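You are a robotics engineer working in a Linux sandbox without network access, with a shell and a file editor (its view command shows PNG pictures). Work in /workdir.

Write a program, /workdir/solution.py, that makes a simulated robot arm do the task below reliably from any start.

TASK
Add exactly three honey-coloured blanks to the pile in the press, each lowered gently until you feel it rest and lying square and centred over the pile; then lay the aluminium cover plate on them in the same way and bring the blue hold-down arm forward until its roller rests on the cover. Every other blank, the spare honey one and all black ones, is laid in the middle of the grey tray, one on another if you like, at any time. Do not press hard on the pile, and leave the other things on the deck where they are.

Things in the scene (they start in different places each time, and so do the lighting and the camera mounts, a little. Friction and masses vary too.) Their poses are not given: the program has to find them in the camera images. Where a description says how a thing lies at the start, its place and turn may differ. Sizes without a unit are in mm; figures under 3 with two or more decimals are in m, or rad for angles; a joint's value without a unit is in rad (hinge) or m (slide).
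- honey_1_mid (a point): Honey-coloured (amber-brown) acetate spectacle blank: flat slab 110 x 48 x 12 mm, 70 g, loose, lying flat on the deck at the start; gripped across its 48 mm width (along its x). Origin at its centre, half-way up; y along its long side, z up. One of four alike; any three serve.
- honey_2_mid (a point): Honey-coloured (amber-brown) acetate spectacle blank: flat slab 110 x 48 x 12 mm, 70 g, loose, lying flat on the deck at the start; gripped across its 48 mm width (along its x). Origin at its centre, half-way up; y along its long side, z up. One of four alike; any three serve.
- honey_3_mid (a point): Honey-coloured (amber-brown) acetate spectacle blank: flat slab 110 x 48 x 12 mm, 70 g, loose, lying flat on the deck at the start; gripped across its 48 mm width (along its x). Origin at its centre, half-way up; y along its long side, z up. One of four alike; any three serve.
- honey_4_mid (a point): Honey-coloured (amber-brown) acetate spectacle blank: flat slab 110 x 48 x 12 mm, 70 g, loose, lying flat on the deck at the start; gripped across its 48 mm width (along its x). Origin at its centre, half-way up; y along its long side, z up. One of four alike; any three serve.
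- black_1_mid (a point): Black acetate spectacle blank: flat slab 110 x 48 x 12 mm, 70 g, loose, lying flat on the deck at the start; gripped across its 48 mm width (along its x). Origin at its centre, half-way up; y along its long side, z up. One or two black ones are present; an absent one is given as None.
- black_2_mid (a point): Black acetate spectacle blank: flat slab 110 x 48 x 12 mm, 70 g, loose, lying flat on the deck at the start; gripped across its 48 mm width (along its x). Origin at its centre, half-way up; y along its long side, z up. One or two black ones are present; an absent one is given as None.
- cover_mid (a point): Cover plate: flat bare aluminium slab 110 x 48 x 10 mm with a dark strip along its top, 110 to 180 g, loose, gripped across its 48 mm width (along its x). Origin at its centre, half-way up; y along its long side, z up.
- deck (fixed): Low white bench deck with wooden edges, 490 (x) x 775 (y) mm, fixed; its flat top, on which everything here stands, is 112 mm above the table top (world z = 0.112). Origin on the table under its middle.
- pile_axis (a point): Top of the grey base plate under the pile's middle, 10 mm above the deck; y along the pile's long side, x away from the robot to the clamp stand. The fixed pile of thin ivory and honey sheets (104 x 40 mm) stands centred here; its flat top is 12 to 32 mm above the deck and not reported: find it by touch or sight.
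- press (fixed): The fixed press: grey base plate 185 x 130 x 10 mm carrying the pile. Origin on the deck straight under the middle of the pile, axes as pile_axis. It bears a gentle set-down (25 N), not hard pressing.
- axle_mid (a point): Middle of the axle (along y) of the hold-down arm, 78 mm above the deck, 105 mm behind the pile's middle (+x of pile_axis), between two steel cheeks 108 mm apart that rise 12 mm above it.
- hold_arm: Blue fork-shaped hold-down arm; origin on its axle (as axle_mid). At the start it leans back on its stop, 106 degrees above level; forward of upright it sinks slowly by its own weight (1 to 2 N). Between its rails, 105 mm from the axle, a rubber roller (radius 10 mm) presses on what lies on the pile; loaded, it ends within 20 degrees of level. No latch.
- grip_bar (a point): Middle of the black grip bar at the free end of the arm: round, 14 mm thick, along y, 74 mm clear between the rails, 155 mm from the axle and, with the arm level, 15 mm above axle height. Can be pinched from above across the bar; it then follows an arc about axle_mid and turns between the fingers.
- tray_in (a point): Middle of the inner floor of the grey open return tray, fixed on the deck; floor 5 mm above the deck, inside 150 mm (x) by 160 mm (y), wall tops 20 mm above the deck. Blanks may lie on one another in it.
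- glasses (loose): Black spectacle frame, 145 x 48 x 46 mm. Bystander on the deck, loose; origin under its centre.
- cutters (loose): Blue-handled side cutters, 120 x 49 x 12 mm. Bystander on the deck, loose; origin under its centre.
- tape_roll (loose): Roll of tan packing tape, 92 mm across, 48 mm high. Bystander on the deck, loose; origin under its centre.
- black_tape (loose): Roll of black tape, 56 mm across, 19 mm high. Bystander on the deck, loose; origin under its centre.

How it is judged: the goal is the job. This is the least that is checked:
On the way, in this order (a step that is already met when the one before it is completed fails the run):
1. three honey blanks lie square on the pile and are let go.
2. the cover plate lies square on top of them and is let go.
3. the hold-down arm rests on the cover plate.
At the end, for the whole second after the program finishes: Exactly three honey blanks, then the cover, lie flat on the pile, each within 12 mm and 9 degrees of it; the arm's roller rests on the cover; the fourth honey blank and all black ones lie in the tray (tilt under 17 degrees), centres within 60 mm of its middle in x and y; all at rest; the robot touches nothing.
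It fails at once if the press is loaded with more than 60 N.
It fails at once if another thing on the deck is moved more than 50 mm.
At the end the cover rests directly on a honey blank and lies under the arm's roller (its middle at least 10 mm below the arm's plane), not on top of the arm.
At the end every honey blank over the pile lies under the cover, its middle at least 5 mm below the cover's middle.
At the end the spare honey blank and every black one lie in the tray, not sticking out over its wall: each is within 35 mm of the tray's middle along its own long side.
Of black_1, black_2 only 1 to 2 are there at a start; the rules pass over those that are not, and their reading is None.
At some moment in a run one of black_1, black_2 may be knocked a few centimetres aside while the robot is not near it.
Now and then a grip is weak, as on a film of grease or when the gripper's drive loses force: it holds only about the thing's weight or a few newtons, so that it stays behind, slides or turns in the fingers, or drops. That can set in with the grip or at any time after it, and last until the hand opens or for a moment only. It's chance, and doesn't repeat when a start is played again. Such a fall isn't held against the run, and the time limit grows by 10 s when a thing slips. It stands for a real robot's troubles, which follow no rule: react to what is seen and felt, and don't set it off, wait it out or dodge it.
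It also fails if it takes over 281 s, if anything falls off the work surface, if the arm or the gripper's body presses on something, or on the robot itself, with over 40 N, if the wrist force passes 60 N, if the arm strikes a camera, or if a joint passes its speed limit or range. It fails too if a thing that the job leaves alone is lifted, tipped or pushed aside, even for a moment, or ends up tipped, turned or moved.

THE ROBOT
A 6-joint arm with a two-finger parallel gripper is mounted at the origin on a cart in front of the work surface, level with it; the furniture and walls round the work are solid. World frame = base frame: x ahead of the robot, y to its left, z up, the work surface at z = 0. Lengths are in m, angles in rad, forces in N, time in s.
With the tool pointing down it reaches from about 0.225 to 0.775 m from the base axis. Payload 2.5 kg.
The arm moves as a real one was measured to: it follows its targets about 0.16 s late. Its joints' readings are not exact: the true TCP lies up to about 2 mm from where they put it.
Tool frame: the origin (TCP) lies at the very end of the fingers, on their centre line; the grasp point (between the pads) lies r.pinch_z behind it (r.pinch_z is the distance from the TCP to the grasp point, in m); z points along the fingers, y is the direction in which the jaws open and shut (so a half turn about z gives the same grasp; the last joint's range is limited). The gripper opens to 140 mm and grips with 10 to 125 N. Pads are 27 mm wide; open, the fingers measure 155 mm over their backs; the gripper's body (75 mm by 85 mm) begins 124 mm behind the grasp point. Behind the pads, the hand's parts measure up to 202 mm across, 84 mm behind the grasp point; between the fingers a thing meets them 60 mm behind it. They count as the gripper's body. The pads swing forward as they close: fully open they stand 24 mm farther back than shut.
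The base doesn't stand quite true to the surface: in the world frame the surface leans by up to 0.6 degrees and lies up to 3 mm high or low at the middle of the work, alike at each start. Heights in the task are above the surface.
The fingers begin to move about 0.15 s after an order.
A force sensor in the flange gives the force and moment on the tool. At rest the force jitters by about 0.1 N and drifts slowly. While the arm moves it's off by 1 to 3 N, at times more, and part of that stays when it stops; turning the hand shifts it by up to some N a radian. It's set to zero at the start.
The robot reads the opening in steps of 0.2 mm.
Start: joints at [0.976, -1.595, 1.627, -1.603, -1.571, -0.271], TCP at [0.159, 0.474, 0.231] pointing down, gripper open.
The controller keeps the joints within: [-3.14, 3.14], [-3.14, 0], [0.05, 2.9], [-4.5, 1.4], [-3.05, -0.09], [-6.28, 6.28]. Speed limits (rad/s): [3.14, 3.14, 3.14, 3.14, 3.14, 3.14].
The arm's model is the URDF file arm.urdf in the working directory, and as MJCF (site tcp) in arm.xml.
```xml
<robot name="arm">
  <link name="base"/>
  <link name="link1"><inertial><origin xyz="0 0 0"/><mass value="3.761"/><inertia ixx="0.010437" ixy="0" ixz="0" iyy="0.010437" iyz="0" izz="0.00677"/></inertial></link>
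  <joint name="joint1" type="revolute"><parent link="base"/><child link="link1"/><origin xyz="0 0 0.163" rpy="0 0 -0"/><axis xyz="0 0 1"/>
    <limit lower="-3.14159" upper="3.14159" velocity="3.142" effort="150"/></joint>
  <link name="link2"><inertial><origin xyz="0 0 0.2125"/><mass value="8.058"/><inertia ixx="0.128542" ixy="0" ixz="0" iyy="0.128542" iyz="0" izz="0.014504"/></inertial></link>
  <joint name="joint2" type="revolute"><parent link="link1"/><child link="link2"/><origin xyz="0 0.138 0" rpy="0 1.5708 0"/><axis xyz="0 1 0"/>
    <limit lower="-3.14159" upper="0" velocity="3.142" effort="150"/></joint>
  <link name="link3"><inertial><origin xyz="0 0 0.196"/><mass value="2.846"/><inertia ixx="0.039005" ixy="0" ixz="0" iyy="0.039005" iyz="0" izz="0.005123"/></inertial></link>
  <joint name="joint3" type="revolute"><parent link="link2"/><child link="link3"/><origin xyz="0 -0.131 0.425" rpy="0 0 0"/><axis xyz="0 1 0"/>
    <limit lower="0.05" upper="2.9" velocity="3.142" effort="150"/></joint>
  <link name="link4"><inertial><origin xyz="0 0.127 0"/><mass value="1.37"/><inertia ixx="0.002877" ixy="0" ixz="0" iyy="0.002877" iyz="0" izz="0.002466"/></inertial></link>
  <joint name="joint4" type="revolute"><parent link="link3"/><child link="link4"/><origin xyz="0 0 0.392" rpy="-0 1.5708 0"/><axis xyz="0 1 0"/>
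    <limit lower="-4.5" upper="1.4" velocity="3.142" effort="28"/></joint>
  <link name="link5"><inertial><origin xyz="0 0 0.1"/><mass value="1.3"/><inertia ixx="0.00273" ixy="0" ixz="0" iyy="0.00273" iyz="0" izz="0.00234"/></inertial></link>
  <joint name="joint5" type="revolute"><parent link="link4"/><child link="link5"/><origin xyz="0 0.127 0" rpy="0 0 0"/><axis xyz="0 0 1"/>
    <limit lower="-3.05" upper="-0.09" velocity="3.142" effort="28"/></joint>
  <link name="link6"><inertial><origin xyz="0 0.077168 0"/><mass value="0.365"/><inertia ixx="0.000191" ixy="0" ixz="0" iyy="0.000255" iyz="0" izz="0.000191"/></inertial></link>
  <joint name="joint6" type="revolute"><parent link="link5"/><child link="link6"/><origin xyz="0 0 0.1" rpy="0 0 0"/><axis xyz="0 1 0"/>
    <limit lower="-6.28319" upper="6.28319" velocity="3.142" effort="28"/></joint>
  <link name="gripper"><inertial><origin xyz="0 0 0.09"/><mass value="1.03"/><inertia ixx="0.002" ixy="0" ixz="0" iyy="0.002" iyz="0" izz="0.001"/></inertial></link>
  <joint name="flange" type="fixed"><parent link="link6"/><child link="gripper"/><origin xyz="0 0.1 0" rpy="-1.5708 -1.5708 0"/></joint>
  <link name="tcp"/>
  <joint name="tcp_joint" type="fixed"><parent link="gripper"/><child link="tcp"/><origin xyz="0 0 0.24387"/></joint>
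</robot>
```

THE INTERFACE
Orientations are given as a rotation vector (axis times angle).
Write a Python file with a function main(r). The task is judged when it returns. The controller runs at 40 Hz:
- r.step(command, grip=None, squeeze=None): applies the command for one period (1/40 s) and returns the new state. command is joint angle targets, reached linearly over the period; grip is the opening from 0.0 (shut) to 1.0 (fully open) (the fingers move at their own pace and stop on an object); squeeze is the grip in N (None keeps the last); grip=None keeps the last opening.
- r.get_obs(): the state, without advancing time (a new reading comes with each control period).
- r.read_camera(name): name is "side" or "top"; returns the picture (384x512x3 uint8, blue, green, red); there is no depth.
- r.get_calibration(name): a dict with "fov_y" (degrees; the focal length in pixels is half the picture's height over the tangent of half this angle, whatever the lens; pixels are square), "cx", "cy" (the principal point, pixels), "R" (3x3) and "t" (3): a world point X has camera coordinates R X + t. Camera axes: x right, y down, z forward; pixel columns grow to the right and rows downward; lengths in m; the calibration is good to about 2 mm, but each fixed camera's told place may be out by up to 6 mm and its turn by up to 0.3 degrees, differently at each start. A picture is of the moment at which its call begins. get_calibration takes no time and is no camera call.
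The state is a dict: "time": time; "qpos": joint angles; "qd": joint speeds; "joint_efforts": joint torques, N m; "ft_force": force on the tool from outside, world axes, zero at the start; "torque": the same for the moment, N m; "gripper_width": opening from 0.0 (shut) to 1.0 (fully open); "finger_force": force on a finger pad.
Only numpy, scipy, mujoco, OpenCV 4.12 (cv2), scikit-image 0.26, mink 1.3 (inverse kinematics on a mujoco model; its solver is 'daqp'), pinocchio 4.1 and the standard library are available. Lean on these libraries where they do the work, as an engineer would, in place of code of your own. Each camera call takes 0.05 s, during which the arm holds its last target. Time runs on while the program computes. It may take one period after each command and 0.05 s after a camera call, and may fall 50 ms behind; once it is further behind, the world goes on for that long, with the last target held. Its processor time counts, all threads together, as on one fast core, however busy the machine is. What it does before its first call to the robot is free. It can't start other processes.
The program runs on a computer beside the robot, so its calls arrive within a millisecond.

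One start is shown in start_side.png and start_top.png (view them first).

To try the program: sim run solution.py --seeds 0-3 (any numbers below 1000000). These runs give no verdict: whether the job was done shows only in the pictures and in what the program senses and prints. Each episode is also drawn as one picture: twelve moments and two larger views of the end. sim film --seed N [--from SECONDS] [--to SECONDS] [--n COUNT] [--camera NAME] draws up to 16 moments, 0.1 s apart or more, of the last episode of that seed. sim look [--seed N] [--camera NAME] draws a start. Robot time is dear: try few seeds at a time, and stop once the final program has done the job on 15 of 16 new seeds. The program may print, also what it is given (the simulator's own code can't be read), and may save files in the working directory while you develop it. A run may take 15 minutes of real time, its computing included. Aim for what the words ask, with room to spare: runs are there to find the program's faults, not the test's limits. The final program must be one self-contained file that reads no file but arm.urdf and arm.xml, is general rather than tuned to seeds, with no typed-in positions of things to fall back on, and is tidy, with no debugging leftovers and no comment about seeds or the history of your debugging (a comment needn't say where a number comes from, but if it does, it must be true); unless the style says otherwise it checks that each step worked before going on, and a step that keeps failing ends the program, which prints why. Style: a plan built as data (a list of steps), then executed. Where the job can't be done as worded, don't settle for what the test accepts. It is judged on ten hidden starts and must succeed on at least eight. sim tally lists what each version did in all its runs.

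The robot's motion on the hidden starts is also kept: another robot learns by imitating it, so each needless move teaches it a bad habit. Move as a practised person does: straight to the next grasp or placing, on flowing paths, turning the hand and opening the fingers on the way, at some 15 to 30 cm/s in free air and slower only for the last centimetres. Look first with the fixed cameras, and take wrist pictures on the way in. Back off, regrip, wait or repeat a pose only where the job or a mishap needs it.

```bash
cd /workdir; ls -la; cat arm.xml; sim --help; nproc
```

View /workdir/start_side.png

View /workdir/start_top.png

```text
total 512
drwxr-xr-x  3 agent agent   4096 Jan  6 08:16 .
drwxr-xr-x 23 root  root    4096 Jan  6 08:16 ..
-rw-r--r--  1 agent agent   2854 Jan  1  1970 arm.urdf
-rw-r--r--  1 agent agent   1910 Jan  1  1970 arm.xml
drwxr-xr-x  2 agent agent   4096 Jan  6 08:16 pics
-rw-r--r--  1 agent agent 279676 Jan  1  1970 start_side.png
-rw-r--r--  1 agent agent 219516 Jan  1  1970 start_top.png
<mujoco model="arm">
  <compiler angle="radian" eulerseq="XYZ"/>
  <worldbody>
    <body name="link1" pos="0 0 0.163" euler="0 0 -0">
      <joint name="joint1" axis="0 0 1" range="-3.14159 3.14159" armature="2.92"/>
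      <inertial pos="0 0 0" mass="3.761" fullinertia="0.010437 0.010437 0.00677 0 0 0"/>
      <body name="link2" pos="0 0.138 0" euler="0 1.5708 0">
        <joint name="joint2" axis="0 1 0" range="-3.14159 0" armature="2.93"/>
        <inertial pos="0 0 0.2125" mass="8.058" fullinertia="0.128542 0.128542 0.014504 0 0 0"/>
        <body name="link3" pos="0 -0.131 0.425" euler="0 0 0">
          <joint name="joint3" axis="0 1 0" range="0.05 2.9" armature="2.59"/>
          <inertial pos="0 0 0.196" mass="2.846" fullinertia="0.039005 0.039005 0.005123 0 0 0"/>
          <body name="link4" pos="0 0 0.392" euler="-0 1.5708 0">
            <joint name="joint4" axis="0 1 0" range="-4.5 1.4" armature="0.304"/>
            <inertial pos="0 0.127 0" mass="1.37" fullinertia="0.002877 0.002877 0.002466 0 0 0"/>
            <body name="link5" pos="0 0.127 0" euler="0 0 0">
              <joint name="joint5" axis="0 0 1" range="-3.05 -0.09" armature="0.299"/>
              <inertial pos="0 0 0.1" mass="1.3" fullinertia="0.00273 0.00273 0.00234 0 0 0"/>
              <body name="link6" pos="0 0 0.1" euler="0 0 0">
                <joint name="joint6" axis="0 1 0" range="-6.28319 6.28319" armature="0.292"/>
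                <inertial pos="0 0.077168 0" mass="0.365" fullinertia="0.000191 0.000255 0.000191 0 0 0"/>
                <body name="gripper" pos="0 0.1 0" euler="-1.5708 -1.5708 0">
                  <inertial pos="0 0 0.090" mass="1.03" diaginertia="0.002 0.002 0.001"/>
                  <site name="tcp" pos="0 0 0.24387"/>
                </body>
              </body>
            </body>
          </body>
        </body>
      </body>
    </body>
  </worldbody>
</mujoco>usage: sim [-h] {run,look,film,tally} ...

positional arguments:
  {run,look,film,tally}

options:
  -h, --help            show this help message and exit
4
```

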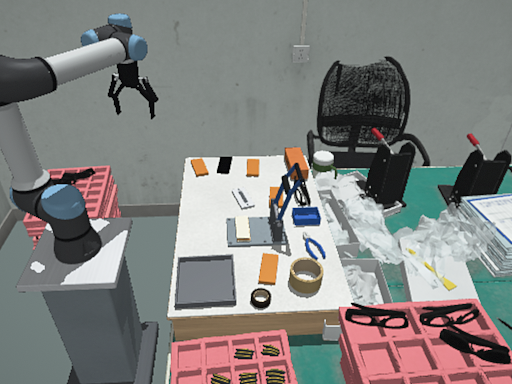

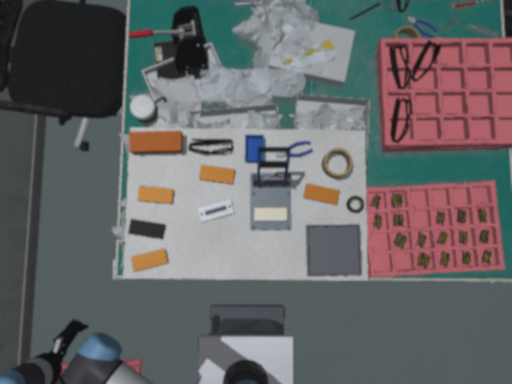

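```bash
cd /workdir; sim run --help; sim look --help; sim film --help; sim tally; ls pics; for s in 1 2 3; do sim look --seed $s; done; ls pics
```

```text
usage: sim run [-h] [--seeds SEEDS] [--film] program

positional arguments:
  program

options:
  -h, --help     show this help message and exit
  --seeds SEEDS
  --film
usage: sim look [-h] [--seed SEED] [--camera CAMERA]

options:
  -h, --help       show this help message and exit
  --seed SEED
  --camera CAMERA
usage: sim film [-h] [--seed SEED] [--from START] [--to STOP] [--n N]
                [--camera CAMERA]

options:
  -h, --help       show this help message and exit
  --seed SEED
  --from START
  --to STOP
  --n N
  --camera CAMERA
no runs yet
picture: /workdir/pics/look_1.png
picture: /workdir/pics/look_2.png
picture: /workdir/pics/look_3.png
look_1.png
look_2.png
look_3.png
```

View /workdir/pics/look_1.png

View /workdir/pics/look_2.png

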